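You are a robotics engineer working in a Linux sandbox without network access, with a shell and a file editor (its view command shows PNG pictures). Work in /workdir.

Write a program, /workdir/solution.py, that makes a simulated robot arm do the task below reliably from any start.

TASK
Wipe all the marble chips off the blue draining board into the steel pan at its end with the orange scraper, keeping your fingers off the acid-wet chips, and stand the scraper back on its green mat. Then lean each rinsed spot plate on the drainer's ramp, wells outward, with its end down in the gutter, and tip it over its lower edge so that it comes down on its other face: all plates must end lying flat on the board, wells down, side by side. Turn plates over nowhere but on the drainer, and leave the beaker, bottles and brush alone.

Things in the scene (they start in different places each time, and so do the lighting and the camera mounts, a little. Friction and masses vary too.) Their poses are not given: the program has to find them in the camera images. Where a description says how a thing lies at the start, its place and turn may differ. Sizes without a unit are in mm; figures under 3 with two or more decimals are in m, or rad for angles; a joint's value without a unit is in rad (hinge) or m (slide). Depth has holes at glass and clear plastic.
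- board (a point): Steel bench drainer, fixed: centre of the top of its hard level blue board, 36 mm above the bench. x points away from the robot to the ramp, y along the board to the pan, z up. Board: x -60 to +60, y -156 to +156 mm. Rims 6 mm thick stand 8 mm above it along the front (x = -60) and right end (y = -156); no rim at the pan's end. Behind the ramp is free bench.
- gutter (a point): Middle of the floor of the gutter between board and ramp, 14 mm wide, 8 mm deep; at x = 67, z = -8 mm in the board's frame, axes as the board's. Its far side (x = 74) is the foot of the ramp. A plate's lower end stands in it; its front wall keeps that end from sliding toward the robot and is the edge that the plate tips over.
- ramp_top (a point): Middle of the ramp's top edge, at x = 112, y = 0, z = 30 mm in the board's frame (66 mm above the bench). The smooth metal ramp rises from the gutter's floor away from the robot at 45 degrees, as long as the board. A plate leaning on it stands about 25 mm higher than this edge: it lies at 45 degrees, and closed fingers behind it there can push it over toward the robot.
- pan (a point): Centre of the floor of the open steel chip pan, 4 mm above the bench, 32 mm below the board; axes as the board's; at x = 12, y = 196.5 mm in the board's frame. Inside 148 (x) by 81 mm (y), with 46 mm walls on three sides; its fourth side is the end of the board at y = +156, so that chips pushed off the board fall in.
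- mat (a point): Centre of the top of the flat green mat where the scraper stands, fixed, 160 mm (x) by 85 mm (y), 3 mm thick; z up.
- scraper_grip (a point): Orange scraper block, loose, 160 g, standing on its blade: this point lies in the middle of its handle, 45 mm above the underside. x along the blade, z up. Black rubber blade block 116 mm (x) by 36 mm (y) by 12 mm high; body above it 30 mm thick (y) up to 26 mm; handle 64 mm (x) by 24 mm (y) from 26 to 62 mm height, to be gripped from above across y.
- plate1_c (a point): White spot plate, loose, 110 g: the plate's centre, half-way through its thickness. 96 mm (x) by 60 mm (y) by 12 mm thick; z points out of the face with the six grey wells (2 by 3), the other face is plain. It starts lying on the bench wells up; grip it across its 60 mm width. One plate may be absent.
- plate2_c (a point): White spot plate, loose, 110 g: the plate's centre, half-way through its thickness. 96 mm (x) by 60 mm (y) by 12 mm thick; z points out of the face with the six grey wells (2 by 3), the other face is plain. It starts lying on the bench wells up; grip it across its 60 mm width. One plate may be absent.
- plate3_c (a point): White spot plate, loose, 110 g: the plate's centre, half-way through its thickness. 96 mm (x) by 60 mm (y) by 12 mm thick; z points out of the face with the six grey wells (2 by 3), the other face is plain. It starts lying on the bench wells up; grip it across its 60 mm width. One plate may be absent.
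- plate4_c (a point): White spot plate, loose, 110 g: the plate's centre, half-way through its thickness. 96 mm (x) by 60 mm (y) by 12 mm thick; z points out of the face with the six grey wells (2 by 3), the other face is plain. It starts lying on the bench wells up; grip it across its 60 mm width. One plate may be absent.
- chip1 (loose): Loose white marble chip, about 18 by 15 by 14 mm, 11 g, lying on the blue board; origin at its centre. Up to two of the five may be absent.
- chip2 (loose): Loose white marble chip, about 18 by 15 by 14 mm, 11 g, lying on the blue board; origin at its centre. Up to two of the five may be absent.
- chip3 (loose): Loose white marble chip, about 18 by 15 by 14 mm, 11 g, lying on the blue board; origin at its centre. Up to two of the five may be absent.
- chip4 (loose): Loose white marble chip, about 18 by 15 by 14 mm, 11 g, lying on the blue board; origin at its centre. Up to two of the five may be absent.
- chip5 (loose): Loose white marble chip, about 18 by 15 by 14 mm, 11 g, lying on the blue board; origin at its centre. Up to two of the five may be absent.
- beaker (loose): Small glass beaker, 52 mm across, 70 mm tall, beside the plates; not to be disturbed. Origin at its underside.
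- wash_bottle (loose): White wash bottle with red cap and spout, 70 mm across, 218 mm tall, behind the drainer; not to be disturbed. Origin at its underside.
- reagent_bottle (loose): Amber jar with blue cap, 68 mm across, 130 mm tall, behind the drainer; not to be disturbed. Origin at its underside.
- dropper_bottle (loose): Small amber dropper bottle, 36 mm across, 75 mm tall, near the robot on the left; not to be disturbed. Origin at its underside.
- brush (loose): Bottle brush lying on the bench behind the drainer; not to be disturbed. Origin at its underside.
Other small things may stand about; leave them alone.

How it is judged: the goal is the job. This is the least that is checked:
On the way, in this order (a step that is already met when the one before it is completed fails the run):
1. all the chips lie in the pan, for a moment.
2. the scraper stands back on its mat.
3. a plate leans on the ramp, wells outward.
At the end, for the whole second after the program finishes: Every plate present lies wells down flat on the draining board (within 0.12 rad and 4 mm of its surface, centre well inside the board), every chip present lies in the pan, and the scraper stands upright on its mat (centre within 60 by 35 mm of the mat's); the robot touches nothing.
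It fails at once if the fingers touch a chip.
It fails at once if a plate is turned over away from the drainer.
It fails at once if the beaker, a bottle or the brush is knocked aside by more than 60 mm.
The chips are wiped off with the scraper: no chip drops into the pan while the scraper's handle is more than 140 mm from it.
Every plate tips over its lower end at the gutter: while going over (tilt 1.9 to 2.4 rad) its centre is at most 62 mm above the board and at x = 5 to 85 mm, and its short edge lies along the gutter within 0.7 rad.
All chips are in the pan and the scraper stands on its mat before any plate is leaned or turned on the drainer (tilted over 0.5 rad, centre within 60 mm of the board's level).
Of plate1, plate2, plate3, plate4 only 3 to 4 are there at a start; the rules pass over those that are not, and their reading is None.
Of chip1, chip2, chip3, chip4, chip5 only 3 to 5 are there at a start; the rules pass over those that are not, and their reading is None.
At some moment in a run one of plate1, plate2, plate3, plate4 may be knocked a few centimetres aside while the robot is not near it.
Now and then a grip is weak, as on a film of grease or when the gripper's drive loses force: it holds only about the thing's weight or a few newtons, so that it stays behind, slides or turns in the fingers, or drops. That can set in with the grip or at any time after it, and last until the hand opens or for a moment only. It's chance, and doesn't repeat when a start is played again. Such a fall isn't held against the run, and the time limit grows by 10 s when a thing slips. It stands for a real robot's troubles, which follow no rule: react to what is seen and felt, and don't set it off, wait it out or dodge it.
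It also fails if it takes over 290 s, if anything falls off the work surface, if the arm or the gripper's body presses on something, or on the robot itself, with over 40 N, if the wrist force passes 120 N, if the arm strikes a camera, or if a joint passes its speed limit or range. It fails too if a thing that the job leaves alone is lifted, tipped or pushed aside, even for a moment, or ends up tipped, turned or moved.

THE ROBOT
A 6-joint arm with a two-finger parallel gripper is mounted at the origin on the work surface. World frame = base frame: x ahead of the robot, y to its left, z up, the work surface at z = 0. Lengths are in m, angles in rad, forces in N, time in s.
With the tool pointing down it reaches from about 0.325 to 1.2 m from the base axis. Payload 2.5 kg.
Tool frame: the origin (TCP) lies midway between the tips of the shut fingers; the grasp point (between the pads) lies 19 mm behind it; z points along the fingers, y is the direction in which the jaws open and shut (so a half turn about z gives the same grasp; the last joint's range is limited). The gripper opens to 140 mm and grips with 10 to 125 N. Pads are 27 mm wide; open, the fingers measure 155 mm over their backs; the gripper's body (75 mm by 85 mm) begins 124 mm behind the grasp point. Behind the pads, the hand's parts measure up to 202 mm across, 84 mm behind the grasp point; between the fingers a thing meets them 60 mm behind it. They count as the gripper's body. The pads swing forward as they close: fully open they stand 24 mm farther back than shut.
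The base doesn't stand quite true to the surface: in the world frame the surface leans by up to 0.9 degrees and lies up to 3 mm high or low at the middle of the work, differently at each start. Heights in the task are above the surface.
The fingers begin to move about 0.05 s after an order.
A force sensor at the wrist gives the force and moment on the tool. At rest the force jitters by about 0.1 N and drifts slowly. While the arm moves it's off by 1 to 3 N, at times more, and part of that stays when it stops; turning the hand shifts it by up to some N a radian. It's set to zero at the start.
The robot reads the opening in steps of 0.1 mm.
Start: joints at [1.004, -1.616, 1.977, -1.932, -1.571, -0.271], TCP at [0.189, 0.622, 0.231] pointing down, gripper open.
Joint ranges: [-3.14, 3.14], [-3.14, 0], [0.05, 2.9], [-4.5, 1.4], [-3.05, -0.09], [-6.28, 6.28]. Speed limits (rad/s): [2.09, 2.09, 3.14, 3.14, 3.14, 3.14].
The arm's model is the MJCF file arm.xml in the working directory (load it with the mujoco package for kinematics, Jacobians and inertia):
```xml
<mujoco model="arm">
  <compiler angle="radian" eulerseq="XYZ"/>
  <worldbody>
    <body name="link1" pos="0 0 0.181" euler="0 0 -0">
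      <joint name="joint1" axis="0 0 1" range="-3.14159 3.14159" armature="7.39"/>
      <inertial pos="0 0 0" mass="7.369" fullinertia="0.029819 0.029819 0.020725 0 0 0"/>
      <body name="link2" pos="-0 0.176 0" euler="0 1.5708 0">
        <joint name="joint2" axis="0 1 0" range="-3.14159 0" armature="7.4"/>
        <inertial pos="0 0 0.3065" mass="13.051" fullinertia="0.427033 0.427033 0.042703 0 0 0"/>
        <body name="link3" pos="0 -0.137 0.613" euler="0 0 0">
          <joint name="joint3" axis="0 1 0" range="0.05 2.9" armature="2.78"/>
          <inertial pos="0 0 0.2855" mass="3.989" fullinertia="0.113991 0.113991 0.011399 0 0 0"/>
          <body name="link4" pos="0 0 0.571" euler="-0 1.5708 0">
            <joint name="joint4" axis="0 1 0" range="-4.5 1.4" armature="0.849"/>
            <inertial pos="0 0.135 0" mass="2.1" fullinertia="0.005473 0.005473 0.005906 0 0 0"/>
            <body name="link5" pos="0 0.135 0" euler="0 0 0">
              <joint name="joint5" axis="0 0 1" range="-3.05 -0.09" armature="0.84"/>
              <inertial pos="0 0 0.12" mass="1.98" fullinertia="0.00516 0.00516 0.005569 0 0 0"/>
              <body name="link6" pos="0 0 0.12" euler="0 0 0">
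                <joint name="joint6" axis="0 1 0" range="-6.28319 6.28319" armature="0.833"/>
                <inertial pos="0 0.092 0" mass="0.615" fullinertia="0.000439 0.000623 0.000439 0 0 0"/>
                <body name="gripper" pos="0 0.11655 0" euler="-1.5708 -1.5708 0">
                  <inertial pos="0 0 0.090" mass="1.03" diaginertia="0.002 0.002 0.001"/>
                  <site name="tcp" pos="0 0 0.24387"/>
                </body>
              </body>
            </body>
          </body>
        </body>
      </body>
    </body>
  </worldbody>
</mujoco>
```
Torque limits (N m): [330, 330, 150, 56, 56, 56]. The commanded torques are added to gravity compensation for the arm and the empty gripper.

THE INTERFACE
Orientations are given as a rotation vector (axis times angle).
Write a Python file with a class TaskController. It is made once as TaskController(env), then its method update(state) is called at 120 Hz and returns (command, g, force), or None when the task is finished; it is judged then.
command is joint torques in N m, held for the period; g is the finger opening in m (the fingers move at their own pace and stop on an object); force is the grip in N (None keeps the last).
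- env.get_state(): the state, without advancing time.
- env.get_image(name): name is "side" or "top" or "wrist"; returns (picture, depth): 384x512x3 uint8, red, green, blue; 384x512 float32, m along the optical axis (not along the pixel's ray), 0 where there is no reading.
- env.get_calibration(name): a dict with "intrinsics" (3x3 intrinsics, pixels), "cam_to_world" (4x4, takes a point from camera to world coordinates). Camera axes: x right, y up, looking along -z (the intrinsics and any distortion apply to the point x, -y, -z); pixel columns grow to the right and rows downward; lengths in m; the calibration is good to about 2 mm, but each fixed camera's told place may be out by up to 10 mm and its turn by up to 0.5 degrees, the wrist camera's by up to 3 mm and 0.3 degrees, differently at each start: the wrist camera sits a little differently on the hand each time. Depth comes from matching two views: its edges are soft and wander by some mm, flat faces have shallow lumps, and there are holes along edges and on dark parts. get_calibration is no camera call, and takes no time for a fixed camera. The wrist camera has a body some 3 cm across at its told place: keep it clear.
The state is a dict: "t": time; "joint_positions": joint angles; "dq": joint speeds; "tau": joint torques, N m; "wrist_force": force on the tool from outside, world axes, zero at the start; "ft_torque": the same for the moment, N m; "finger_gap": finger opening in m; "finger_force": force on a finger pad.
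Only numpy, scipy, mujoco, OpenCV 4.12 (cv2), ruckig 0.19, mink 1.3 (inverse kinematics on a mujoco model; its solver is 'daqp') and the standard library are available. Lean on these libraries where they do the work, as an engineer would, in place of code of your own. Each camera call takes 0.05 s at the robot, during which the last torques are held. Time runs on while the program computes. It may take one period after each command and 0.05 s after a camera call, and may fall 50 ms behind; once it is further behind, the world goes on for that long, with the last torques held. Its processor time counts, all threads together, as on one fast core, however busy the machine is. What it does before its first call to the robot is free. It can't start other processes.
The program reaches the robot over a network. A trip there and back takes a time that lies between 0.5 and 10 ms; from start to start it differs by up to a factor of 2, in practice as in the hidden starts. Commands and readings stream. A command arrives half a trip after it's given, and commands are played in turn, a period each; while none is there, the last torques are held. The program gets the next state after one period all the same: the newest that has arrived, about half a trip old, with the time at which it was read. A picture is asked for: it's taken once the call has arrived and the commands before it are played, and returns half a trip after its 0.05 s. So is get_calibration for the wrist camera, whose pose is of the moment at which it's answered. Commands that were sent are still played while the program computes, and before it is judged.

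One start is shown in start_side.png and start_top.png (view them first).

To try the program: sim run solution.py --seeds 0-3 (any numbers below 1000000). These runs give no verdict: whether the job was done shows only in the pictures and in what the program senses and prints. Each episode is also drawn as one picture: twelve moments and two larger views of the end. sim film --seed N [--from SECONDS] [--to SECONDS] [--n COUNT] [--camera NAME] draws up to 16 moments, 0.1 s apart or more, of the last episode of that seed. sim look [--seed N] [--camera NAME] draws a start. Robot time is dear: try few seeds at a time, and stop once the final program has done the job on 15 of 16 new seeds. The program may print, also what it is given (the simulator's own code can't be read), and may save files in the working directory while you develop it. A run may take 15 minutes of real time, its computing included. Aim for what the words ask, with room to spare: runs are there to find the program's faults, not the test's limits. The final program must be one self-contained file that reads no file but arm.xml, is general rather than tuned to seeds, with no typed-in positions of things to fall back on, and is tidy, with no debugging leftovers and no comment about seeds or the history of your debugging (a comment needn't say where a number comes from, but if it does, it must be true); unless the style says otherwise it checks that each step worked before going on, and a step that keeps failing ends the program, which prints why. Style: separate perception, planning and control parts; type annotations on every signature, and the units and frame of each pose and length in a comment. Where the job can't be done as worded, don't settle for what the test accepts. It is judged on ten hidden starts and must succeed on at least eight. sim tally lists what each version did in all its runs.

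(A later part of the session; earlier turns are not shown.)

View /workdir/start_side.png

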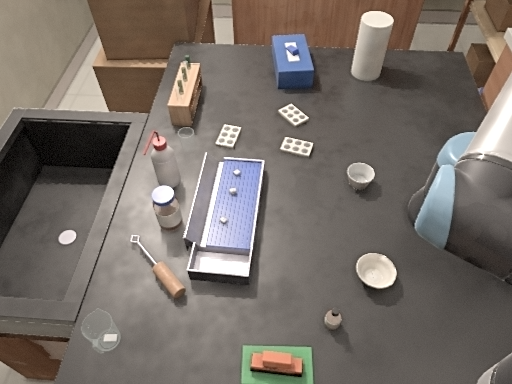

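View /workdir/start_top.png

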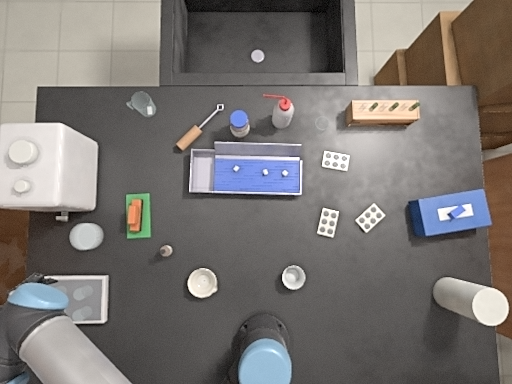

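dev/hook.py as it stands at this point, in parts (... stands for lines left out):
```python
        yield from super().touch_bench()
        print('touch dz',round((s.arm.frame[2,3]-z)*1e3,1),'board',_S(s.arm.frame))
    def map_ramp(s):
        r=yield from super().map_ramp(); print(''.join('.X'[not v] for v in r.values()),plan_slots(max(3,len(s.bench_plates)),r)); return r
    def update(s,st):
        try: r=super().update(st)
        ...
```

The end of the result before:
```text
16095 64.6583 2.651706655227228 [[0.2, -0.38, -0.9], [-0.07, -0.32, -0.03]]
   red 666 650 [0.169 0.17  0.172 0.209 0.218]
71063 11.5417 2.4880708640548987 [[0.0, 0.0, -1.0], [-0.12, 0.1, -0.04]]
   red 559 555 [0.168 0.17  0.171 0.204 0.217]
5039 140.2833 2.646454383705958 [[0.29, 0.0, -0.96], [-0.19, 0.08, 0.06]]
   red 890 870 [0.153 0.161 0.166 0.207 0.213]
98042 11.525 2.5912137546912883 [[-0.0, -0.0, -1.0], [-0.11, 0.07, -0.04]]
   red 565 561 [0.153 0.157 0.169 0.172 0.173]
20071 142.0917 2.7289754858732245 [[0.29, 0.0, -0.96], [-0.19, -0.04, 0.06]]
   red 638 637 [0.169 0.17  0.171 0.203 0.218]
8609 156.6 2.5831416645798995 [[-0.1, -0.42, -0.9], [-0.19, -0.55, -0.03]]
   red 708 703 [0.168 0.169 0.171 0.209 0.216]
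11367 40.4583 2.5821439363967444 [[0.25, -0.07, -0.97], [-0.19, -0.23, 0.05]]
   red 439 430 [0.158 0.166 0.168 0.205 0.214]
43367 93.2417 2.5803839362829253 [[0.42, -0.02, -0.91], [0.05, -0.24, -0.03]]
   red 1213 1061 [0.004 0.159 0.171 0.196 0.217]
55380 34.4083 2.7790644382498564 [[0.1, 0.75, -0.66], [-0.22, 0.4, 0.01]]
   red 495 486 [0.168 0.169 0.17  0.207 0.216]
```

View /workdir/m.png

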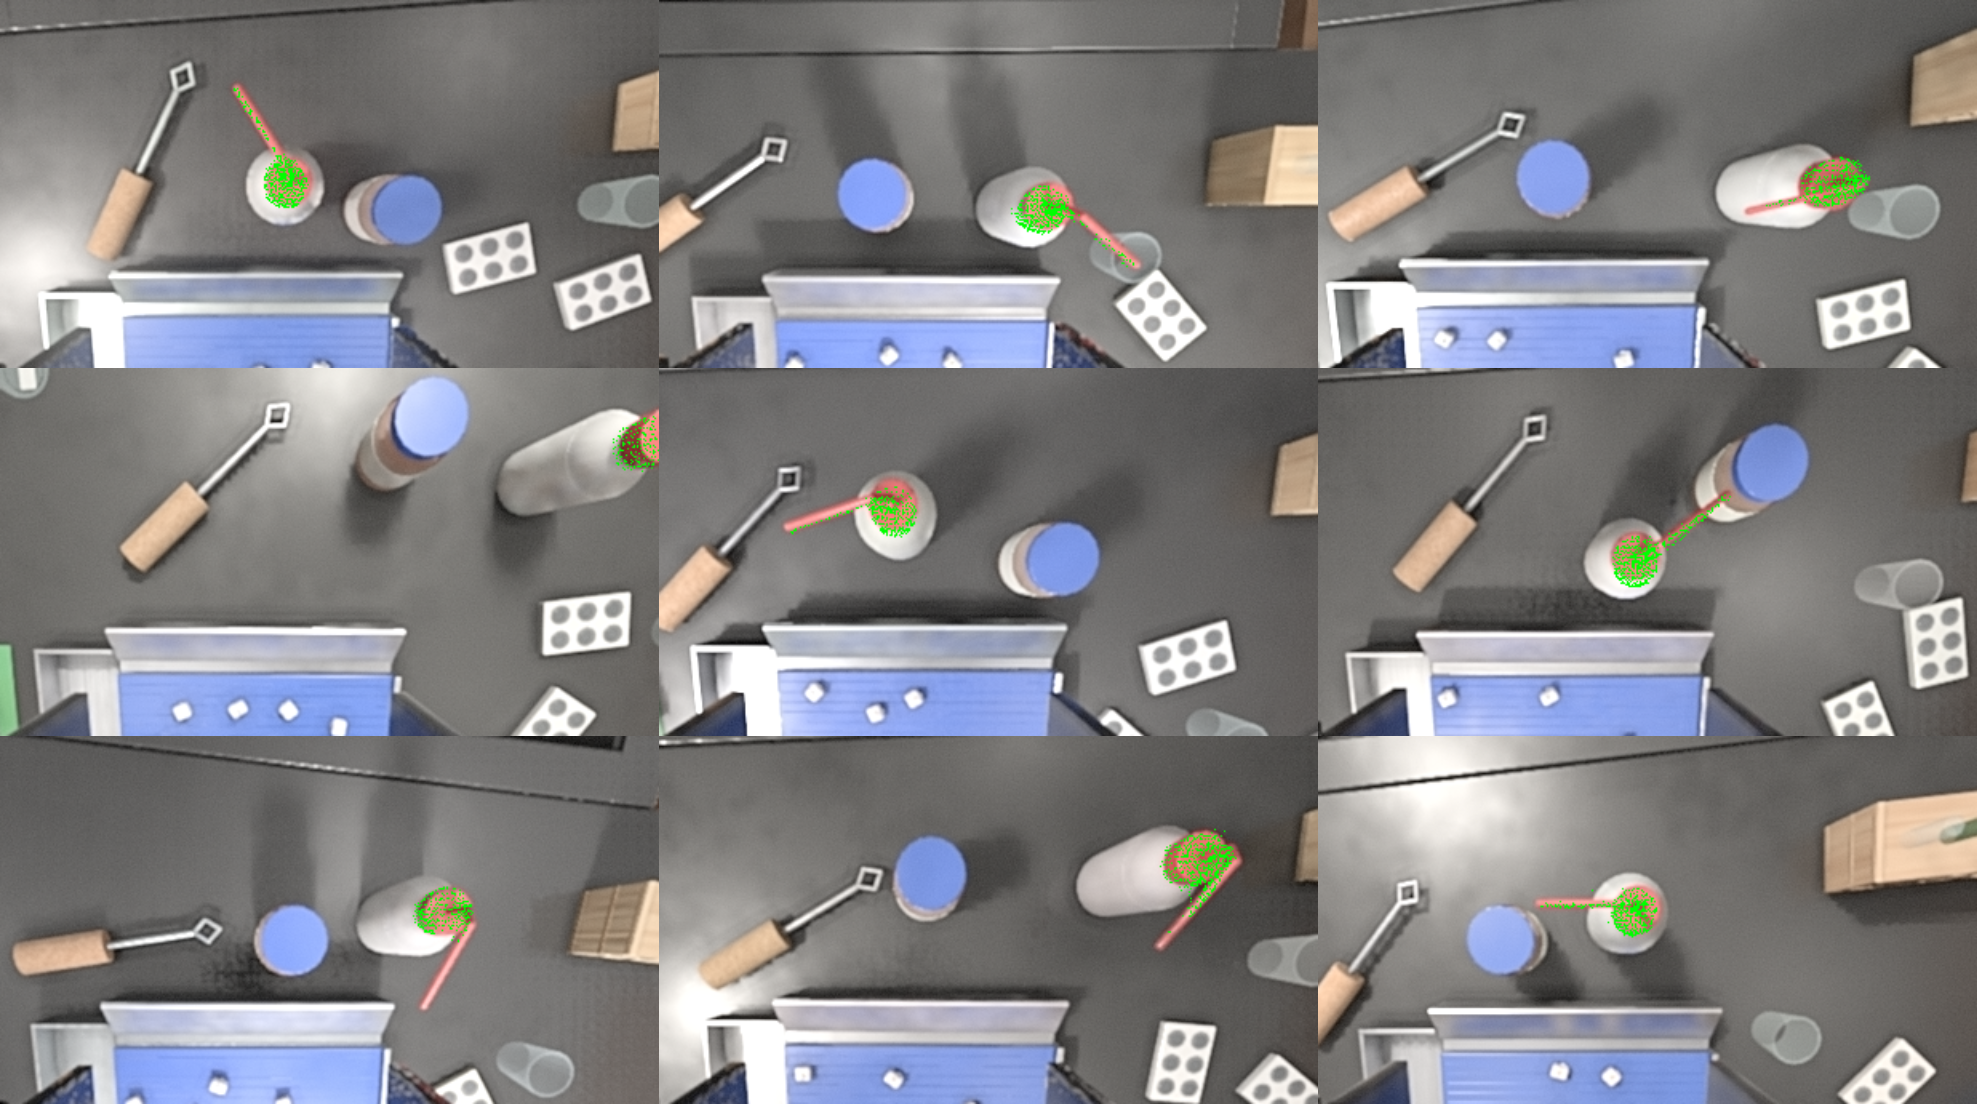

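```bash
cd /workdir; python - <<'E'
exec(open('dev/ed.py').read())
between("def find_standing","# ======================================================================================\n# Planning",'''def find_standing(view: View) -> Array:
    """Points of whatever stands on the bench beside the drainer."""
    height = view.points[..., 2] - BENCH_Z
    points = view.points[view.smooth() & (height > 0.020) & (height < 0.45)]
    points = points[~over_drainer(points, 0.012)]
    cubes = np.round(points / 0.004).astype(np.int64) @ (1, 1 << 12, 1 << 24)
    points = points[np.unique(cubes, return_index=True)[1]]
    crowded = cKDTree(points).query(points, k=[5], distance_upper_bound=0.009)[0][:, 0] < np.inf
    # The wash bottle's spout is too thin to pass those tests, and is known by its colour.
    red = view.coloured((170, 180), 80) | view.coloured((0, 3), 80)
    spout = red & view.valid & (height > 0.15) & (height < WASH_BOTTLE_H + 0.01)
    return np.vstack([points[crowded], view.points[spout]])


''')
rep("BEAKER_H = 0.070\n","BEAKER_H, WASH_BOTTLE_H = 0.070, 0.218\n")
rep("CHIP_H = 0.014\n","")
rep('''        # Until the board is located, poses are in the world frame.
        stops = [tool_down((-0.068, 0, 0.23), 0.0), tool_down((0.11, 0, 0.26), 0.0),
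                 tool_down((0.068, 0, 0.23), -np.pi + 0.05)]
''','''        # The first and last stops put the camera over the board's middle, half a turn apart;
        # those between show what stands behind the ramp.  The arm still works in the world frame.
        stops = [tool_down((-0.068, 0, 0.24), 0.0), tool_down((0.11, 0.02, 0.26), 0.0),
                 tool_down((0.11, -0.22, 0.26), 0.0), tool_down((0.068, 0, 0.24), -np.pi + 0.05)]
''')
rep("for view in views[::2]:","for view in (views[0], views[-1]):")
rep("calibrate_mount(tools[::2], boards)","calibrate_mount((tools[0], tools[-1]), boards)")
rep("[p for p in find_resting_plates(top) if p.wells_seen]","[p for p in find_resting_plates(top)\n                             if abs(p.pose[2, 3] - BENCH_Z - PLATE_T / 2) < 0.004]")
rep('''        off_robot = (world[:, 0] > 0.30) | (np.hypot(world[:, 0], world[:, 1]) > 0.2) & (world[:, 2] < 0.15)
        points = points[off_robot]
        self.bystanders = points[box_distance(apply(inverse(scraper), points), SCRAPER_BOXES) > 0.015]
''','''        robot = (np.hypot(*world.T[:2]) < 0.2) | ((world[:, 0] < 0.30) & (world[:, 2] > 0.15))
        loose = box_distance(apply(inverse(scraper), points), SCRAPER_BOXES) < 0.015
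        self.bystanders = points[~robot & ~loose]
''')
# wrist radius
rep("MAX_SLANT = ","NEAR_BASE = 0.33  # m, nearer the base axis than this the wrist folds the arm too tightly\nMAX_SLANT = ")
rep('''    def travel(self''','''    def wrist_radius(self, tool: Array) -> float:
        """Distance (m) of the wrist from the base axis at a tool pose."""
        return float(np.hypot(*(self.arm.frame @ backed_off(tool, 0.36))[:2, 3]))

    def travel(self''')
between("            wrist = apply(self.arm.frame @ tool","            path, boxes = [tool",'''            radius = self.wrist_radius(tool)
            cost = (grasp.cost + 0.0008 * abs(wrap(heading(tool) - np.pi))
                    + 0.2 * max(0.0, NEAR_BASE + 0.09 - radius))
            if (np.pi - tilt(tool) > MAX_SLANT or radius < NEAR_BASE
                    or (best and ample - cost <= best[0])):
                continue
''')
rep("        best = None\n        for grasp, way","        ample, best = 0.012, None  # m, more room than this is no better\n        for grasp, way")
rep("min(room, 0.012) - cost","min(room, ample) - cost")
rep("        for stops in routes(start, goal):","        inmost = min(NEAR_BASE, self.wrist_radius(start) - 0.02, self.wrist_radius(goal) - 0.02)\n        for stops in routes(start, goal):")
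rep("            if self.room(path, width, obstacles) > needed:","            if (min(map(self.wrist_radius, path)) > inmost\n                    and self.room(path, width, obstacles) > needed):")
# push tiers
between("def plan_push","    pitch, layouts",'''def plan_push(edge: Array, bystanders: Array) -> tuple[float, Push]:
    """Clearance (m) and manner of the best push for the plate with this top edge."""
    options = []
    for offset, lean in itertools.product((0, 0.008, -0.008, 0.016, -0.016), (0.06, 0.22)):
        push = Push(lean, offset)
        start = behind(push_path(edge, push, 1)[0])
        room = clearance([start, backed_off(start, 0.05)], hand_boxes(0.0), bystanders)
        options.append((room, push))
        if room > GOOD_ROOM:
            break
    return max(options, key=lambda option: option[0])


def plan_slots(count: int, room: dict[int, float]) -> tuple[list[float], list[float]]:
    """Places (y, m) for the plates in the order of filling, and those where one can be tipped.

    `room` gives, for y in mm, the clearance (m) for tipping a plate there.  Places without
    enough come first: their plates are tipped at a later place and carried over.
    """
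    pitch = round(1000 * SLOT_PITCH)
    spacings = list(itertools.product(range(pitch - 6, pitch + 7, 3), repeat=count - 1))
    for needed in (GOOD_ROOM, LEAST_ROOM + 0.002):
        layouts = []
        for first, gaps in itertools.product(room, spacings):
            ys = list(itertools.accumulate(gaps, initial=first))
            if ys[-1] not in room:
                continue
            blocked = sum(room[y] < needed for y in ys)
            if blocked < count and (blocked == 0 or min(gaps) >= pitch):
                unevenness = sum(abs(gap - pitch) for gap in gaps) + 0.1 * abs(ys[0] + ys[-1])
                layouts.append((30 * blocked + unevenness, ys))
        if layouts:
            ys = sorted(min(layouts)[1], key=lambda y: (room[y] >= needed, -y))
            return [y / 1000 for y in ys], [y / 1000 for y in ys if room[y] >= needed]
    raise Failure("there is no room behind the ramp to tip a plate over")


@@''')
between("@@","def plates_astray","")
rep("FAR = 0.03 ","GOOD_ROOM, LEAST_ROOM = 0.013, 0.005  # m, from things behind the ramp when tipping a plate\nFAR = 0.03 ")
between("    def turn_plates","    def plates_in",'''    def turn_plates(self) -> Steps[None]:
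        """Look at the drainer and do what it needs next, until all plates lie on it wells down."""
        room = yield from self.map_ramp()
        count = 4 if len(self.bench_plates) > 3 else 3
        slots, stations = plan_slots(count, room)
        most, setbacks, squarings = 0, 0, 0
        while setbacks < 8:
            setbacks += 1
            try:
                yield from self.travel(OVERVIEW, FULL_OPEN)
                self.note_plates((yield from self.look()))
                turned = [p for p in self.drainer_plates if not p.wells_seen]
                face_up = [p for p in self.drainer_plates if p.wells_seen]
                overhanging = [p for p in turned if p.pose[0, 3] + PLATE_L / 2 > BOARD_X + 0.003]
                free, astray = slots[len(turned):], plates_astray(turned, slots)
                if len(turned) > most:
                    most, setbacks = len(turned), 0
                if face_up and self.can_tip(face_up[0]):
                    yield from self.tip(face_up[0])
                elif astray:
                    yield from self.tidy(astray)
                elif free:
                    plates = face_up or (yield from self.seek_plates())
                    yield from self.turn(plates, next(y for y in free if y in stations), free[0])
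                elif count < 4 and (face_up or (yield from self.scan_bench())):
                    count += 1
                    slots, stations = plan_slots(count, room)
                elif overhanging and squarings < 3:
                    squarings += 1
                    yield from self.square_up(overhanging)
                else:
                    self.report(f"{len(turned)} plates lie wells down on the board")
                    return
            except Mishap as mishap:
                yield from self.recover(mishap)
        raise Failure("the next plate could not be brought into place")

    def map_ramp(self) -> Steps[dict[int, float]]:
        """For y in mm along the ramp, the clearance (m) for leaning a plate there and tipping it."""
        near = self.bystanders[np.linalg.norm(self.bystanders[:, :2] - (0.15, 0), axis=1) < 0.3]
        grasp, reach, room = leaning_grasps()[0], round(1000 * SLOT_REACH), {}
        for y in range(-reach, reach + 1, 3):
            plate = leaning_pose(y / 1000)
            room[y] = min(clearance([plate], PLATE_BOXES, near),
                          clearance([plate @ inverse(grasp.hold)], hand_boxes(grasp.opening), near),
                          plan_push(top_edge(plate), near)[0])
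            yield
        return room

    def can_tip(self, plate: Plate) -> bool:
        """Whether the plate leans as it should, with room behind it and where it will fall."""
        y = plate.pose[1, 3]
        return (is_leaning(plate) and abs(y) < SLOT_REACH + 0.008
                and plan_push(top_edge(plate.pose), self.bystanders)[0] > LEAST_ROOM
                and not any(intrudes(p, y) for p in self.drainer_plates if p is not plate))

''')
rep(" and angle < 0.10 and abs(y) < BOARD_Y - 0.03"," and angle < 0.10")
rep("push_path(edge, plan_push(edge, self.bystanders))","push_path(edge, plan_push(edge, self.bystanders)[1])")
between("    def note_plates","        seen = self.plates_in(view)\n        known",'''    def note_plates(self, view: View, centre: Array | None = None) -> list[Plate]:
        """Update the plates on record from a view, and return those seen in it.

        The view is of the place `centre`, or else of the whole drainer: a plate on record there
        that it does not show is struck off.
        """
        def covered(plate: Plate) -> bool:
            if centre is None:
                return on_drainer(plate)
            return np.linalg.norm(plate.pose[:2, 3] - centre[:2]) < 0.045

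''')
rep("def is_leaning",'''def on_drainer(plate: Plate) -> bool:
    return bool(over_drainer(plate.pose[:3, 3], 0.01))


def is_leaning''')
s=s.replace("over_drainer(p.pose[:3, 3], 0.01)","on_drainer(p)")
rep("place, 0.07)","place)")
rep('''        place = leaning_pose(station)[:3, 3]
''','')
rep('''place, 0.04)
        plate = next((p for p in seen if is_leaning(p)), None)
        if plate is None or not self.can_tip(plate):''','''leaning_pose(station)[:3, 3])
        plate = next((p for p in seen if self.can_tip(p)), None)
        if plate is None:''')
rep('''        clock, now, following = ruckig.Ruckig(1, PERIOD), ruckig.InputParameter(1), ruckig.OutputParameter(1)
''','''        clock = ruckig.Ruckig(1, PERIOD)
        now, following = ruckig.InputParameter(1), ruckig.OutputParameter(1)
''')
rep('''            s, rate, gain = now.current_position[0], now.current_velocity[0], now.current_acceleration[0]
''','''            s, rate, gain = (*now.current_position, *now.current_velocity, *now.current_acceleration)
''')
rep('''                yield from arm.set_fingers(gap + 0.008 if arm.opening == 0 and gap > 0.002 else arm.opening)
''','''                pinching = arm.opening == 0 and gap > 0.002
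                yield from arm.set_fingers(gap + 0.008 if pinching else arm.opening)
''')
rep('''            path, boxes = [tool, shifted(tool, z=0.025), shifted(tool, z=0.05)], hand_boxes(grasp.opening)
''','''            path, boxes = [shifted(tool, z=z) for z in (0, 0.025, 0.05)], hand_boxes(grasp.opening)
''')
rep('''    only_gutter = min(chip[:, 0].min() for chip in chips) > -0.025
    in_gutter = max(chip[:, 0].max() for chip in chips) > BOARD_X
    x = 0.017 if only_gutter and in_gutter else 0.002
    return x, min(chip[:, 1].min() for chip in chips) - BLADE_HALF - 0.010
''','''    points = np.vstack(chips)
    reach_gutter = points[:, 0].max() > BOARD_X and points[:, 0].min() > -0.025
    return 0.017 if reach_gutter else 0.002, points[:, 1].min() - BLADE_HALF - 0.010
''')
save()
h=open('dev/hook.py').read().replace("'.X'[not v]","'.X'[v<.013]").replace("plan_slots(max(3,len(s.bench_plates)),r)","plan_slots(4 if len(s.bench_plates)>3 else 3,r)")
open('dev/hook.py','w').write(h)
E
awk 'length>104{print FNR": "length}' solution.py; sed -n '/^# The task/,$p' solution.py
```

```bash
cd /workdir; time bash dev/go.sh 35,23,30,37 0 | cut -c1-250
```

```text
690: 105
1567: 105
# The task
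# ======================================================================================

TRAVEL, CARRYING, CAREFUL, WIPING, FEELING = 0.40, 0.25, 0.12, 0.08, 0.012  # m/s
LATE = 255.0  # s, after which nothing is begun that only makes the result neater
OVERVIEW = tool_down((0.125, 0.0, 0.215))  # the wrist camera sees the whole drainer from here


@dataclass
class Load:
    """What the hand carries."""
    boxes: Array  # its shape (own frame)
    grasp: Grasp
    hold: Array  # its pose in the tool frame, as last seen
    refuge: Array | None  # tool pose at which it can be set down if need be; None: right here


class TaskController:
    """Runs the job one control period at a time."""

    def __init__(self, env: Any) -> None:
        self.env, self.arm = env, Arm()
        self.mount = np.eye(4)  # wrist camera, tool frame
        self.cameras: dict[str, Array] = {}  # fixed cameras, world frame
        self.intrinsics: dict[str, Array] = {}
        self.drainer = drainer_points()
        self.bystanders = np.empty((0, 3))
        self.chips: list[Array] = []  # on the board
        self.pan_chips = np.empty((0, 3))
        self.scraper = self.mat = np.eye(4)
        self.bench_plates: list[Plate] = []
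        self.drainer_plates: list[Plate] = []
        self.load: Load | None = None
        self.job = self.run()

    def update(self, state: dict[str, Any]) -> tuple[Array, float, float] | None:
        self.arm.sense(state)
        try:
            next(self.job)
        except StopIteration:
            return None
        except (Failure, Mishap) as reason:
            self.report(f"giving up: {reason}")
            return None
        return self.arm.torque(), self.arm.opening, self.arm.grip_force

    def report(self, message: str) -> None:
        print(f"{self.arm.state['t']:6.1f} s  {message}")

    def run(self) -> Steps[None]:
        yield from self.survey()
        yield from self.clear_chips()
        yield from self.turn_plates()
        self.report("done")

    # ---- Looking -------------------------------------------------------------------

    def look(self, name: str = "wrist", at_hand: bool = False) -> Steps[View]:
        """Take a picture with the arm at rest; `at_hand` keeps what is as near as the fingers."""
        yield from self.arm.wait(0.15)
        rgb, depth = self.env.get_image(name)
        if name == "wrist":
            camera, hand_range = self.arm.tool(measured=True) @ self.mount, 0.12 if at_hand else 0.235
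        else:
            camera, hand_range = inverse(self.arm.frame) @ self.cameras[name], 0.0
        view = View(rgb, depth, self.intrinsics[name], camera, hand_range)
        yield from self.arm.wait(0.05)
        return view

    def look_at(self, point: Array) -> Steps[View]:
        """Look down on a point from nearby, with the fingers out of the way."""
        goal = tool_down((point[0] + 0.035, point[1], max(0.10, point[2] + 0.10)))
        while clearance([goal], hand_boxes(FULL_OPEN), self.bystanders) < 0.02:
            goal = shifted(goal, z=0.03)
        yield from self.travel(goal, FULL_OPEN)
        return (yield from self.look())

    def survey(self) -> Steps[None]:
        """Find the drainer, calibrate the cameras against it, and map what stands about."""
        arm = self.arm
        yield from arm.wait(0.3)
        for name in ("top", "wrist"):
            calibration = self.env.get_calibration(name)
            self.intrinsics[name] = calibration["intrinsics"]
            self.cameras[name] = calibration["cam_to_world"]
        self.mount = inverse(arm.tool(measured=True)) @ self.cameras.pop("wrist")
        top = yield from self.look("top")
        board_from_top = refine_board(top, find_board(top))
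        yield from arm.wait(0.1)

        # The first and last stops put the camera over the board's middle, half a turn apart;
        # those between show what stands behind the ramp.  The arm still works in the world frame.
        stops = [tool_down((-0.068, 0, 0.24), 0.0), tool_down((0.11, 0.02, 0.26), 0.0),
                 tool_down((0.11, -0.22, 0.26), 0.0), tool_down((0.068, 0, 0.24), -np.pi + 0.05)]
        views, tools = [], []
        for stop in stops:
            yield from arm.move(board_from_top @ stop, TRAVEL)
            views.append((yield from self.look()))
            tools.append(arm.tool(measured=True))
        boards = []
        for view in (views[0], views[-1]):
            boards.append(refine_board(view, board_from_top))
            yield from arm.wait(0.05)
        correction = calibrate_mount((tools[0], tools[-1]), boards)
        self.mount = correction @ self.mount
        arm.frame = tools[0] @ correction @ inverse(tools[0]) @ boards[0]

        top.move_to(inverse(board_from_top) @ top.camera)
        for view, tool in zip(views, tools):
            view.move_to(inverse(arm.frame) @ tool @ self.mount)
        self.chips = find_chips(views[0])[0]
        yield from self.map_bench(top, views)
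        yield from self.touch_bench()
        self.cameras["top"] = arm.frame @ top.camera
        self.report(f"found {len(self.chips)} chips and {len(self.bench_plates)} plates")

    def map_bench(self, top: View, close_ups: Sequence[View]) -> Steps[None]:
        """Find the plates and the scraper, and note all else as something to keep clear of."""
        self.bench_plates = [p for p in find_resting_plates(top)
                             if abs(p.pose[2, 3] - BENCH_Z - PLATE_T / 2) < 0.004]
        yield from self.arm.wait(0.05)
        scraper = find_scraper(top)
        if scraper is None:
            raise Failure("the scraper is not in sight")
        self.scraper = self.mat = scraper
        clouds = [find_glassware(top)]
        for view in (top, *close_ups):
            yield from self.arm.wait(0.05)
            clouds.append(find_standing(view))
        points = np.vstack(clouds)
        world = apply(self.arm.frame, points)
        robot = (np.hypot(*world.T[:2]) < 0.2) | ((world[:, 0] < 0.30) & (world[:, 2] > 0.15))
        loose = box_distance(apply(inverse(scraper), points), SCRAPER_BOXES) < 0.015
        self.bystanders = points[~robot & ~loose]

    def touch_bench(self) -> Steps[None]:
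        """Feel for the bench, which gives what the pictures cannot: the wrist camera's height."""
        spots = [tool_down((-0.115, y, BENCH_Z)) for y in np.linspace(0.10, -0.10, 9)]
        obstacles = self.obstacles()
        spot = max(spots, key=lambda s: clearance([s], hand_boxes(0.0), obstacles))
        yield from self.travel(shifted(spot, z=0.09), 0.0)
        yield from self.arm.move(shifted(spot, z=0.008), CAREFUL)
        yield from self.arm.wait(0.15)
        if not (yield from self.arm.move(shifted(spot, z=-0.008), 0.008, touch=4.0)):
            raise Failure("the bench is not where the cameras see it")
        error = self.arm.tool()[2, 3] - BENCH_Z
        self.arm.frame = self.arm.frame @ pose((0, 0, error))
        self.mount = shifted(self.mount, z=-error)
        yield from self.arm.move(shifted(spot, z=0.11), TRAVEL)

    # ---- Moving and handling -------------------------------------------------------

    def obstacles(self, but: Plate | None = None, scraper: bool = True) -> Array:
        """Points of all that the hand could run into, less the thing that it is after."""
        clouds = [self.drainer, self.bystanders, self.pan_chips, *self.chips]
        slab = box_points(PLATE_BOXES)
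        clouds += [apply(p.pose, slab) for p in self.bench_plates + self.drainer_plates if p is not but]
        if scraper and not (self.load and self.load.boxes is SCRAPER_BOXES):
            clouds.append(apply(self.scraper, box_points(SCRAPER_BOXES, 0.008)))
        return np.vstack(clouds)

    def room(self, path: Sequence[Array], gap: float, obstacles: Array) -> float:
        """Clearance (m) of the hand and its load along a tool path."""
        room = clearance(path, hand_boxes(gap), obstacles)
        if self.load:
            room = min(room, clearance([f @ self.load.hold for f in path], self.load.boxes, obstacles))
        return room

    def wrist_radius(self, tool: Array) -> float:
        """Distance (m) of the wrist from the base axis at a tool pose."""
        return float(np.hypot(*(self.arm.frame @ backed_off(tool, 0.36))[:2, 3]))

    def travel(self, goal: Array, opening: float | None = None) -> Steps[None]:
        """Take the tool to a pose by a clear way, with the fingers at `opening` (m) on arrival."""
        arm, obstacles = self.arm, self.obstacles()
        start, gap = arm.tool(), arm.state["finger_gap"]
        wide = gap if opening is None else max(gap, opening)
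        early = opening is not None and self.room([start], wide, obstacles) > 0.015
        width = wide if early else gap
        needed = min(0.018, self.room([start, goal], width, obstacles) - 0.003)
        inmost = min(NEAR_BASE, self.wrist_radius(start) - 0.02, self.wrist_radius(goal) - 0.02)
        for stops in routes(start, goal):
            path, bearing = [start], arm.bearing()
            for stop in stops:
                leg, bearing = straight(path[-1], stop, bearing)
                path += leg[1:]
            yield
            if (min(map(self.wrist_radius, path)) > inmost
                    and self.room(path, width, obstacles) > needed):
                break
        else:
            raise Mishap("there is no clear way to the next pose")
        if early or (opening is not None and opening < gap):
            arm.opening = opening
        for stop in stops:
            yield from arm.move(stop, CARRYING if self.load else TRAVEL)
        if opening is not None:
            yield from arm.set_fingers(opening)

    def choose_grasp(self, thing: Array, grasps: Sequence[Grasp],
                     obstacles: Array) -> Steps[tuple[float, Grasp, Array] | None]:
        """Merit, grasp and tool pose for the best way to take the thing at this pose."""
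        obstacles = obstacles[np.linalg.norm(obstacles[:, :2] - thing[:2, 3], axis=1) < 0.3]
        untouchable = np.vstack([self.bystanders, self.pan_chips, *self.chips])
        ample, best = 0.012, None  # m, more room than this is no better
        for grasp, way in itertools.product(grasps, (thing, half_turned(thing))):
            tool = way @ inverse(grasp.hold)
            radius = self.wrist_radius(tool)
            cost = (grasp.cost + 0.0008 * abs(wrap(heading(tool) - np.pi))
                    + 0.2 * max(0.0, NEAR_BASE + 0.09 - radius))
            if (np.pi - tilt(tool) > MAX_SLANT or radius < NEAR_BASE
                    or (best and ample - cost <= best[0])):
                continue
            path, boxes = [shifted(tool, z=z) for z in (0, 0.025, 0.05)], hand_boxes(grasp.opening)
            room = clearance(path, boxes, obstacles)
            merit = min(room, ample) - cost
            if room > 0.0012 and (best is None or merit > best[0]):
                if clearance(path, boxes, untouchable) > 0.005:
                    best = merit, grasp, tool
            yield
        return best

    def pick(self, grasp: Grasp, tool: Array, boxes: Array, force: float) -> Steps[None]:
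        """Come down on a thing and grip it."""
        yield from self.travel(shifted(tool, z=0.05), grasp.opening)
        yield from self.arm.move(shifted(tool, z=0.016), CAREFUL, touch=8.0)
        blocked = yield from self.arm.move(tool, 0.04, touch=7.0)
        if blocked and self.arm.tool()[2, 3] > tool[2, 3] + 0.002:
            raise Mishap("a finger came down on something")
        if blocked:
            yield from self.arm.move(shifted(self.arm.tool(), z=0.003), CAREFUL)
        yield from self.arm.grip(grasp.width, force)
        self.load = Load(boxes, grasp, inverse(self.arm.tool()) @ tool @ grasp.hold, self.arm.tool())

    def put_down(self, target: Array) -> Steps[None]:
        """Lower the load from just above until it rests at the target pose, and let go."""
        tool = target @ inverse(self.load.hold)
        if not (yield from self.arm.move(shifted(tool, z=0.006), 0.06, touch=7.0)):
            yield from self.arm.wait(0.1)
            yield from self.arm.move(shifted(tool, z=-0.002), FEELING, touch=3.0)
        yield from self.release()

    def release(self) -> Steps[None]:
        opening, self.load = self.load.grasp.opening, None
        yield from self.arm.set_fingers(opening)
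        yield from self.arm.move(shifted(self.arm.tool(), z=0.05), CARRYING)

    def recover(self, mishap: Mishap) -> Steps[None]:
        """Get the hand empty and clear.  What it still holds is set down at its refuge."""
        self.report(f"{mishap}; looking again")
        arm = self.arm
        for _ in range(3):
            try:
                if self.load and arm.holding():
                    refuge = self.load.refuge
                    if refuge is None:
                        refuge = shifted(arm.tool(), y=-0.002, z=-0.003)
                    if np.linalg.norm((arm.tool() - refuge)[:2, 3]) > 0.02:
                        yield from arm.move(shifted(arm.tool(), z=0.04), CAREFUL)
                        yield from self.travel(shifted(refuge, z=0.08))
                    yield from arm.move(refuge, 0.04, touch=6.0)
                    self.note_load()
                    yield from self.release()
                    return
                self.note_load()
                self.load = None
                gap = arm.state["finger_gap"]
                pinching = arm.opening == 0 and gap > 0.002
                yield from arm.set_fingers(gap + 0.008 if pinching else arm.opening)
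                yield from arm.move(shifted(arm.tool(), z=0.06), CAREFUL)
                return
            except Mishap as another:
                self.report(str(another))
        raise Failure("the hand cannot get clear")

    def note_load(self) -> None:
        """Remember that the load is to be looked for under the hand."""
        if self.load is None:
            return
        place = self.arm.tool() @ self.load.hold
        place[2, 3] = support_height(place[:3, 3]) + PLATE_T / 2
        if self.load.boxes is SCRAPER_BOXES:
            self.scraper = place
        else:
            self.bench_plates.append(Plate(pose(place[:3, 3]), True))

    # ---- The chips -----------------------------------------------------------------

    def clear_chips(self) -> Steps[None]:
        """Wipe until the board is bare and the scraper stands on its mat."""
        mat_seen = False
        for _ in range(9):
            try:
                view = yield from self.locate_scraper()
                if not mat_seen:
                    mat, mat_seen = find_mat(view), True
                    self.mat = self.scraper if mat is None else mat
                elif (yield from self.wiping_done()):
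                    self.report("the chips are in the pan and the scraper is on its mat")
                    return
                yield from self.use_scraper()
            except Mishap as mishap:
< truncated lines 305-343 >
... WIPING_GRASP and self.chips:
            yield from self.wipe(hover)
        if grasps is TURNING_GRASPS:
            target = yield from self.lying_place(obstacles)
        else:
            target = max((self.mat, half_turned(self.mat)), key=self.ease_of_placing)
        yield from self.travel(shifted(target, z=hover - target[2, 3]) @ inverse(self.load.hold))
        self.load.refuge = target @ inverse(self.load.hold)
        if grasp is WIPING_GRASP:
            yield from self.check_scraper(0.025, 0.5)
        yield from self.put_down(target)
        self.scraper = target

    def ease_of_placing(self, target: Array) -> float:
        """Clearance (m) with the load at this pose, less a little for turning the hand."""
        tool = target @ inverse(self.load.hold)
        return (self.room([tool], self.load.grasp.opening, self.bystanders)
                - 0.001 * abs(wrap(heading(tool) - 3.0)))

    def lying_place(self, obstacles: Array) -> Steps[Array]:
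        """A pose on the mat, on the side it lies on now, from which the scraper can be righted."""
        side = -np.sign(self.load.hold[2, 1])
        lying = pose((0, side * 0.025, 0.021), (side * 1.71, 0, 0))  # on blade and handle edges
        for turn in (0, np.pi, np.pi / 2, -np.pi / 2):
            place = self.mat @ pose(rotvec=(0, 0, turn)) @ lying
            if (yield from self.choose_grasp(place, RIGHTING_GRASPS, obstacles)) is not None:
                return place
        raise Failure("there is no room to stand the scraper up")

    def check_scraper(self, slide: float, turn: float) -> Steps[None]:
        """See how the scraper sits in the fingers; it may have shifted so far (m, rad)."""
        view = yield from self.look(at_hand=True)
        tool = self.arm.tool(measured=True)
        clouds = [c for c in orange_clouds(view) if np.linalg.norm(c.mean(axis=0) - tool[:3, 3]) < 0.08]
        if not clouds:
            raise Mishap("the scraper is not in the hand")
        misfit, scraper = fit_scraper(np.vstack(clouds), tool @ self.load.hold)
        seen = inverse(tool) @ scraper
        distance, angle = separation(seen, self.load.grasp.hold)
        if misfit > 0.0025 or distance > slide or angle > turn:
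            raise Mishap("the scraper has shifted in the fingers")
        if distance > 0.003 or angle > 0.04:
            self.load.hold = seen

    def wipe(self, hover: float) -> Steps[None]:
        """One stroke from behind the last chip to the pan."""
        arm = self.arm

        def tool_at(x: float, y: float, z: float) -> Array:
            """Tool pose that holds the blade square to the board with its underside here."""
            return pose((x, y, z)) @ inverse(self.load.hold)

        x, y = plan_stroke(self.chips)
        inside = -BOARD_Y + BLADE_HALF + 0.003  # least y at which the blade clears the right rim
        y = max(y - 0.015, min(y, inside))
        yield from self.travel(tool_at(x, y, hover))
        if y >= inside:
            self.load.refuge = tool_at(x, y, 0.0)
        yield from self.check_scraper(0.008, 0.12)
        if y < inside - 0.004:
            # Too little room behind the chip: nudge it on with the blade skimming the rim.
            yield from self.skim(tool_at(x, y, RIM_Z))
            yield from arm.move(shifted(arm.tool(), y=inside + 0.006 - y), 0.04)
            yield from arm.move(shifted(arm.tool(), y=-0.006), 0.04)
        y = max(y, inside)
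        yield from self.skim(tool_at(x, y, 0.0))
        self.load.refuge = None
        yield from arm.move(shifted(arm.tool(), y=BOARD_Y + 0.004 - BLADE_HALF - y), WIPING)
        self.chips = []
        yield from arm.move(shifted(arm.tool(), y=-0.02, z=0.002), CAREFUL)
        self.load.refuge = shifted(arm.tool(), z=-0.003)
        yield from arm.move(shifted(arm.tool(), z=hover), CAREFUL)

    def skim(self, tool: Array) -> Steps[None]:
        """Feel for the surface that the blade should meet at this tool pose, and ease off it."""
        arm = self.arm
        yield from arm.move(shifted(tool, z=0.004), 0.05, touch=7.0)
        yield from arm.wait(0.1)
        touched = yield from arm.move(shifted(tool, z=-0.004), FEELING, touch=3.0)
        if not touched or arm.tool()[2, 3] > tool[2, 3] + 0.004:
            raise Mishap("the blade did not come down on the drainer")
        yield from arm.move(shifted(arm.tool(), z=0.001), CAREFUL)

    # ---- The plates ----------------------------------------------------------------

    def turn_plates(self) -> Steps[None]:
        """Look at the drainer and do what it needs next, until all plates lie on it wells down."""
        room = yield from self.map_ramp()
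        count = 4 if len(self.bench_plates) > 3 else 3
        slots, stations = plan_slots(count, room)
        most, setbacks, squarings = 0, 0, 0
        while setbacks < 8:
            setbacks += 1
            try:
                yield from self.travel(OVERVIEW, FULL_OPEN)
                self.note_plates((yield from self.look()))
                turned = [p for p in self.drainer_plates if not p.wells_seen]
                face_up = [p for p in self.drainer_plates if p.wells_seen]
                overhanging = [p for p in turned if p.pose[0, 3] + PLATE_L / 2 > BOARD_X + 0.003]
                free, astray = slots[len(turned):], plates_astray(turned, slots)
                if len(turned) > most:
                    most, setbacks = len(turned), 0
                if face_up and self.can_tip(face_up[0]):
                    yield from self.tip(face_up[0])
                elif astray:
                    yield from self.tidy(astray)
                elif free:
                    plates = face_up or (yield from self.seek_plates())
                    yield from self.turn(plates, next(y for y in free if y in stations), free[0])
                elif count < 4 and (face_up or (yield from self.scan_bench())):
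                    count += 1
                    slots, stations = plan_slots(count, room)
                elif overhanging and squarings < 3:
                    squarings += 1
                    yield from self.square_up(overhanging)
                else:
                    self.report(f"{len(turned)} plates lie wells down on the board")
                    return
            except Mishap as mishap:
                yield from self.recover(mishap)
        raise Failure("the next plate could not be brought into place")

    def map_ramp(self) -> Steps[dict[int, float]]:
        """For y in mm along the ramp, the clearance (m) for leaning a plate there and tipping it."""
        near = self.bystanders[np.linalg.norm(self.bystanders[:, :2] - (0.15, 0), axis=1) < 0.3]
        grasp, reach, room = leaning_grasps()[0], round(1000 * SLOT_REACH), {}
        for y in range(-reach, reach + 1, 3):
            plate = leaning_pose(y / 1000)
            room[y] = min(clearance([plate], PLATE_BOXES, near),
                          clearance([plate @ inverse(grasp.hold)], hand_boxes(grasp.opening), near),
                          plan_push(top_edge(plate), near)[0])
            yield
        return room

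    def can_tip(self, plate: Plate) -> bool:
        """Whether the plate leans as it should, with room behind it and where it will fall."""
        y = plate.pose[1, 3]
        return (is_leaning(plate) and abs(y) < SLOT_REACH + 0.008
                and plan_push(top_edge(plate.pose), self.bystanders)[0] > LEAST_ROOM
                and not any(intrudes(p, y) for p in self.drainer_plates if p is not plate))

    def plates_in(self, view: View) -> list[Plate]:
        """The plates in a view, less look-alikes that are part of something that stands about."""
        return [p for p in find_resting_plates(view)
                if (box_distance(apply(inverse(p.pose), self.bystanders), PLATE_BOXES) < 0).sum() < 30]

    def note_plates(self, view: View, centre: Array | None = None) -> list[Plate]:
        """Update the plates on record from a view, and return those seen in it.

        The view is of the place `centre`, or else of the whole drainer: a plate on record there
        that it does not show is struck off.
        """
        def covered(plate: Plate) -> bool:
            if centre is None:
                return on_drainer(plate)
            return np.linalg.norm(plate.pose[:2, 3] - centre[:2]) < 0.045

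        seen = self.plates_in(view)
        known = seen + [p for p in self.bench_plates + self.drainer_plates if not covered(p)
                        and all(separation(p.pose, s.pose)[0] > 0.055 for s in seen)]
        self.drainer_plates = [p for p in known if on_drainer(p)]
        self.bench_plates = [p for p in known if not on_drainer(p)]
        return seen

    def scan_bench(self) -> Steps[bool]:
        """Search the bench for plates with the top camera."""
        seen = self.plates_in((yield from self.look("top")))
        self.bench_plates = [p for p in seen if not on_drainer(p)]
        return bool(self.bench_plates)

    def seek_plates(self) -> Steps[list[Plate]]:
        """Go and have a close look at the plates on the bench; those seen there are returned."""
        if not self.bench_plates and not (yield from self.scan_bench()):
            yield from self.travel(tool_down((*self.mat[:2, 3], 0.22)))  # clears the top view
            if not (yield from self.scan_bench()):
                raise Mishap("a plate is missing")
        self.bench_plates.append(self.bench_plates.pop(0))
        place = self.bench_plates[-1].pose[:3, 3]
        seen = self.note_plates((yield from self.look_at(place)), place)
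        near = [p for p in seen if np.linalg.norm(p.pose[:2, 3] - place[:2]) < 0.17
                and not on_drainer(p)]
        if not near:
            raise Mishap("a plate is not where it was")
        return sorted(near, key=lambda p: np.linalg.norm(p.pose[:2, 3] - place[:2]))

    def take_plate(self, plates: Sequence[Plate], grasps: Sequence[Grasp]) -> Steps[bool]:
        """Pick up one of the plates: the first with ample room for the fingers, else the best."""
        choices = []
        for plate in plates:
            choice = yield from self.choose_grasp(plate.pose, grasps, self.obstacles(but=plate))
            if choice is not None:
                choices.append((*choice, plate))
                if choice[0] > 0.007:
                    break
        if not choices:
            return False
        _, grasp, tool, plate = max(choices, key=lambda choice: choice[0])
        yield from self.pick(grasp, tool, PLATE_BOXES, 50.0)
        self.bench_plates = [p for p in self.bench_plates if p is not plate]
        self.drainer_plates = [p for p in self.drainer_plates if p is not plate]
        return True

    def place_plate(self, target: Array) -> Steps[None]:
        """Carry the plate over its target pose, see how it sits in the fingers, and put it there."""
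        lift = max(0.03, 0.045 - (self.arm.tool() @ self.load.hold)[2, 3])
        yield from self.arm.move(shifted(self.arm.tool(), z=lift), CARRYING)
        yield from self.travel(shifted(target, z=0.035) @ inverse(self.load.hold))
        view = yield from self.look(at_hand=True)
        tool = self.arm.tool(measured=True)
        if self.load.grasp.width == PLATE_W:
            plate = find_held_plate(view, tool)
            if plate is None:
                raise Mishap("the plate is not in the hand as it should be")
            seen = facing(inverse(tool) @ plate.pose, self.load.hold[:3, 0])
            distance, angle = separation(seen, self.load.hold)
            if distance > 0.002 or angle > 0.03:
                self.load.hold = seen
            if distance > 0.015 or angle > 0.25:
                raise Mishap("the plate has shifted in the fingers")
        yield from self.put_down(target)

    def turn(self, plates: Sequence[Plate], station: float, slot: float) -> Steps[None]:
        """Lean one of the plates at y = `station` (m) and tip it over; `slot` is its final y."""
        if not plates[0].wells_seen:
            self.report("a plate has fallen wells down beside the drainer; laying it on the board")
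            yield from self.tidy([(plates[0], slot)])
            return
        if not (yield from self.take_plate([p for p in plates if p.wells_seen], leaning_grasps())):
            self.report("a plate is hemmed in; moving it to the board for a better grip")
            yield from self.tidy([(plates[0], station)])
            return
        yield from self.place_plate(leaning_pose(station))
        self.drainer_plates.append(Plate(leaning_pose(station), True))
        yield from self.travel(tool_down((0.10, station, 0.11), lean=0.1), 0.10)
        seen = self.note_plates((yield from self.look()), leaning_pose(station)[:3, 3])
        plate = next((p for p in seen if self.can_tip(p)), None)
        if plate is None:
            raise Mishap("the plate does not lean in the gutter as it should")
        yield from self.tip(plate)

    def tip(self, plate: Plate) -> Steps[None]:
        """Push a leaning plate over its lower edge with the shut fingers."""
        edge = top_edge(plate.pose)
        path = push_path(edge, plan_push(edge, self.bystanders)[1])
        yield from self.travel(backed_off(behind(path[0]), 0.06), 0.0)
        if (yield from self.arm.move(behind(path[0]), 0.08, touch=6.0)):
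            raise Mishap("the fingers did not get behind the plate")
        yield from self.arm.move(path[0], CAREFUL)
        yield from self.arm.follow(path, 0.06)
        self.drainer_plates = [p for p in self.drainer_plates if p is not plate]
        self.report(f"tipped a plate over at y = {1000 * edge[1]:.0f} mm")

    def tidy(self, astray: Sequence[tuple[Plate, float]]) -> Steps[None]:
        """Lay one of these plates on the board, the same way up, at the y (m) that goes with it."""
        for plate, y in astray:
            if any(intrudes(p, y) for p in self.drainer_plates if p is not plate):
                continue
            if (yield from self.take_plate([plate], laying_grasps())):
                target = pose((REST_X, y, PLATE_T / 2))
                yield from self.place_plate(max((target, half_turned(target)), key=self.ease_of_placing))
                self.report(f"laid a plate at y = {1000 * y:.0f} mm")
                return
        raise Mishap("there is no room to move a plate into its place")

    def square_up(self, plates: Sequence[Plate]) -> Steps[None]:
        """Slide plates that overhang the gutter wholly onto the board, as far as there is room."""
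        for plate in sorted(plates, key=lambda p: -p.pose[1, 3]):
            if self.arm.state["t"] < LATE and (yield from self.take_plate([plate], laying_grasps())):
                target = facing(pose((REST_X, plate.pose[1, 3], PLATE_T / 2)),
                                (self.arm.tool() @ self.load.hold)[:3, 0])
                yield from self.put_down(target)
                self.drainer_plates.append(Plate(target, False))
```

```text
seed 35: ran (129.16 s, 2.12 s of it while the program computed)
  peaks (forces smoothed over 0.04 s; joint_speed as a share of its limit): {'wrist_N': 70.91, 'joint_speed': 1.04}
  printed:
    id 11367
    touch dz 1.5 board [579.2, 26.5, 36.5, 0.4, 6.4]
      14.0 s  found 4 chips and 3 plates
      37.6 s  the chips are in the pan and the scraper is on its mat
    XXXXXXXXXXXXXXXXXXXXXXXXXXXXXXXXXXXXXXXXX.................................... ([-0.066, 0.084, 0.009], [0.084, 0.009])
      58.9 s  tipped a plate over at y = 84 mm
      68.3 s  laid a plate at y = -66 mm
      91.2 s  tipped a plate over at y = 84 mm
     112.7 s  tipped a plate over at y = 8 mm
     127.8 s  3 plates lie wells down on the board
     127.8 s  done
    last [([7.8, -66.3, 5.7, 0.2, 178.4], False), ([8.5, 81.7, 5.8, 0.2, -179.4], False), ([9.0, 8.0, 5.7, 0.2, 178.7], False)]
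seed 23: ran (118.36 s, 0.9 s of it while the program computed)
  peaks (forces smoothed over 0.04 s; joint_speed as a share of its limit): {'wrist_N': 14.67, 'joint_speed': 0.59}
  printed:
    id 70901
    touch dz -1.6 board [532.0, -13.6, 39.1, 0.5, -5.4]
      14.4 s  found 5 chips and 3 plates
      40.0 s  the chips are in the pan and the scraper is on its mat
    XXX.......................................................................... ([0.075, 0.0, -0.075], [0.075, 0.0, -0.075])
      58.3 s  tipped a plate over at y = 76 mm
      78.1 s  tipped a plate over at y = 1 mm
      96.2 s  tipped a plate over at y = -74 mm
     116.9 s  3 plates lie wells down on the board
     116.9 s  done
    last [([8.3, 74.7, 6.0, 0.1, -179.3], False), ([7.8, -75.8, 6.0, 0.1, 179.1], False), ([9.1, -2.1, 6.0, 0.0, 179.0], False)]
seed 30: ran (143.72 s, 0.82 s of it while the program computed)
  peaks (forces smoothed over 0.04 s; joint_speed as a share of its limit): {'wrist_N': 15.62, 'joint_speed': 0.6}
  printed:
    id 36621
    touch dz 1.6 board [552.5, 99.2, 34.7, 0.7, 1.2]
      13.7 s  found 4 chips and 3 plates
      26.9 s  the blade did not come down on the drainer; looking again
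      61.0 s  the chips are in the pan and the scraper is on its mat
    ............................................................................. ([0.075, 0.0, -0.075], [0.075, 0.0, -0.075])
      82.2 s  tipped a plate over at y = 75 mm
     102.5 s  tipped a plate over at y = 0 mm
     121.5 s  tipped a plate over at y = -75 mm
     142.3 s  3 plates lie wells down on the board
     142.3 s  done
    last [([7.0, 72.6, 5.9, 0.0, 0.1], False), ([8.0, -76.2, 5.8, 0.0, -1.1], False), ([8.6, -2.1, 5.8, 0.1, 2.8], False)]
seed 37: ran (149.75 s, 1.68 s of it while the program computed)
  peaks (forces smoothed over 0.04 s; joint_speed as a share of its limit): {'wrist_N': 13.81, 'joint_speed': 0.6}
  printed:
    id 43060
    touch dz 2.4 board [541.4, 135.7, 33.3, 0.8, 2.8]
      13.7 s  found 4 chips and 3 plates
      41.6 s  the chips are in the pan and the scraper is on its mat
    XXXXXXXXX.................................................................... ([0.075, 0.0, -0.075], [0.075, 0.0, -0.075])
      52.4 s  the grip was lost; looking again
      81.7 s  tipped a plate over at y = 73 mm
     100.6 s  tipped a plate over at y = -0 mm
     119.5 s  tipped a plate over at y = -77 mm
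     148.3 s  3 plates lie wells down on the board
     148.3 s  done
    last [([9.4, 73.7, 5.9, 0.3, 0.5], False), ([8.2, -78.0, 6.0, 0.1, -0.3], False), ([9.2, -2.2, 5.9, 0.1, 0.7], False)]
seed 23 drawn, picture: /workdir/pics/film_36_23.png
seed 30 drawn, picture: /workdir/pics/film_36_30.png
seed 35 drawn, picture: /workdir/pics/film_36_35.png
seed 37 drawn, picture: /workdir/pics/film_36_37.png
4 run

real	5m11.269s
user	0m0.055s
sys	0m0.036s
```

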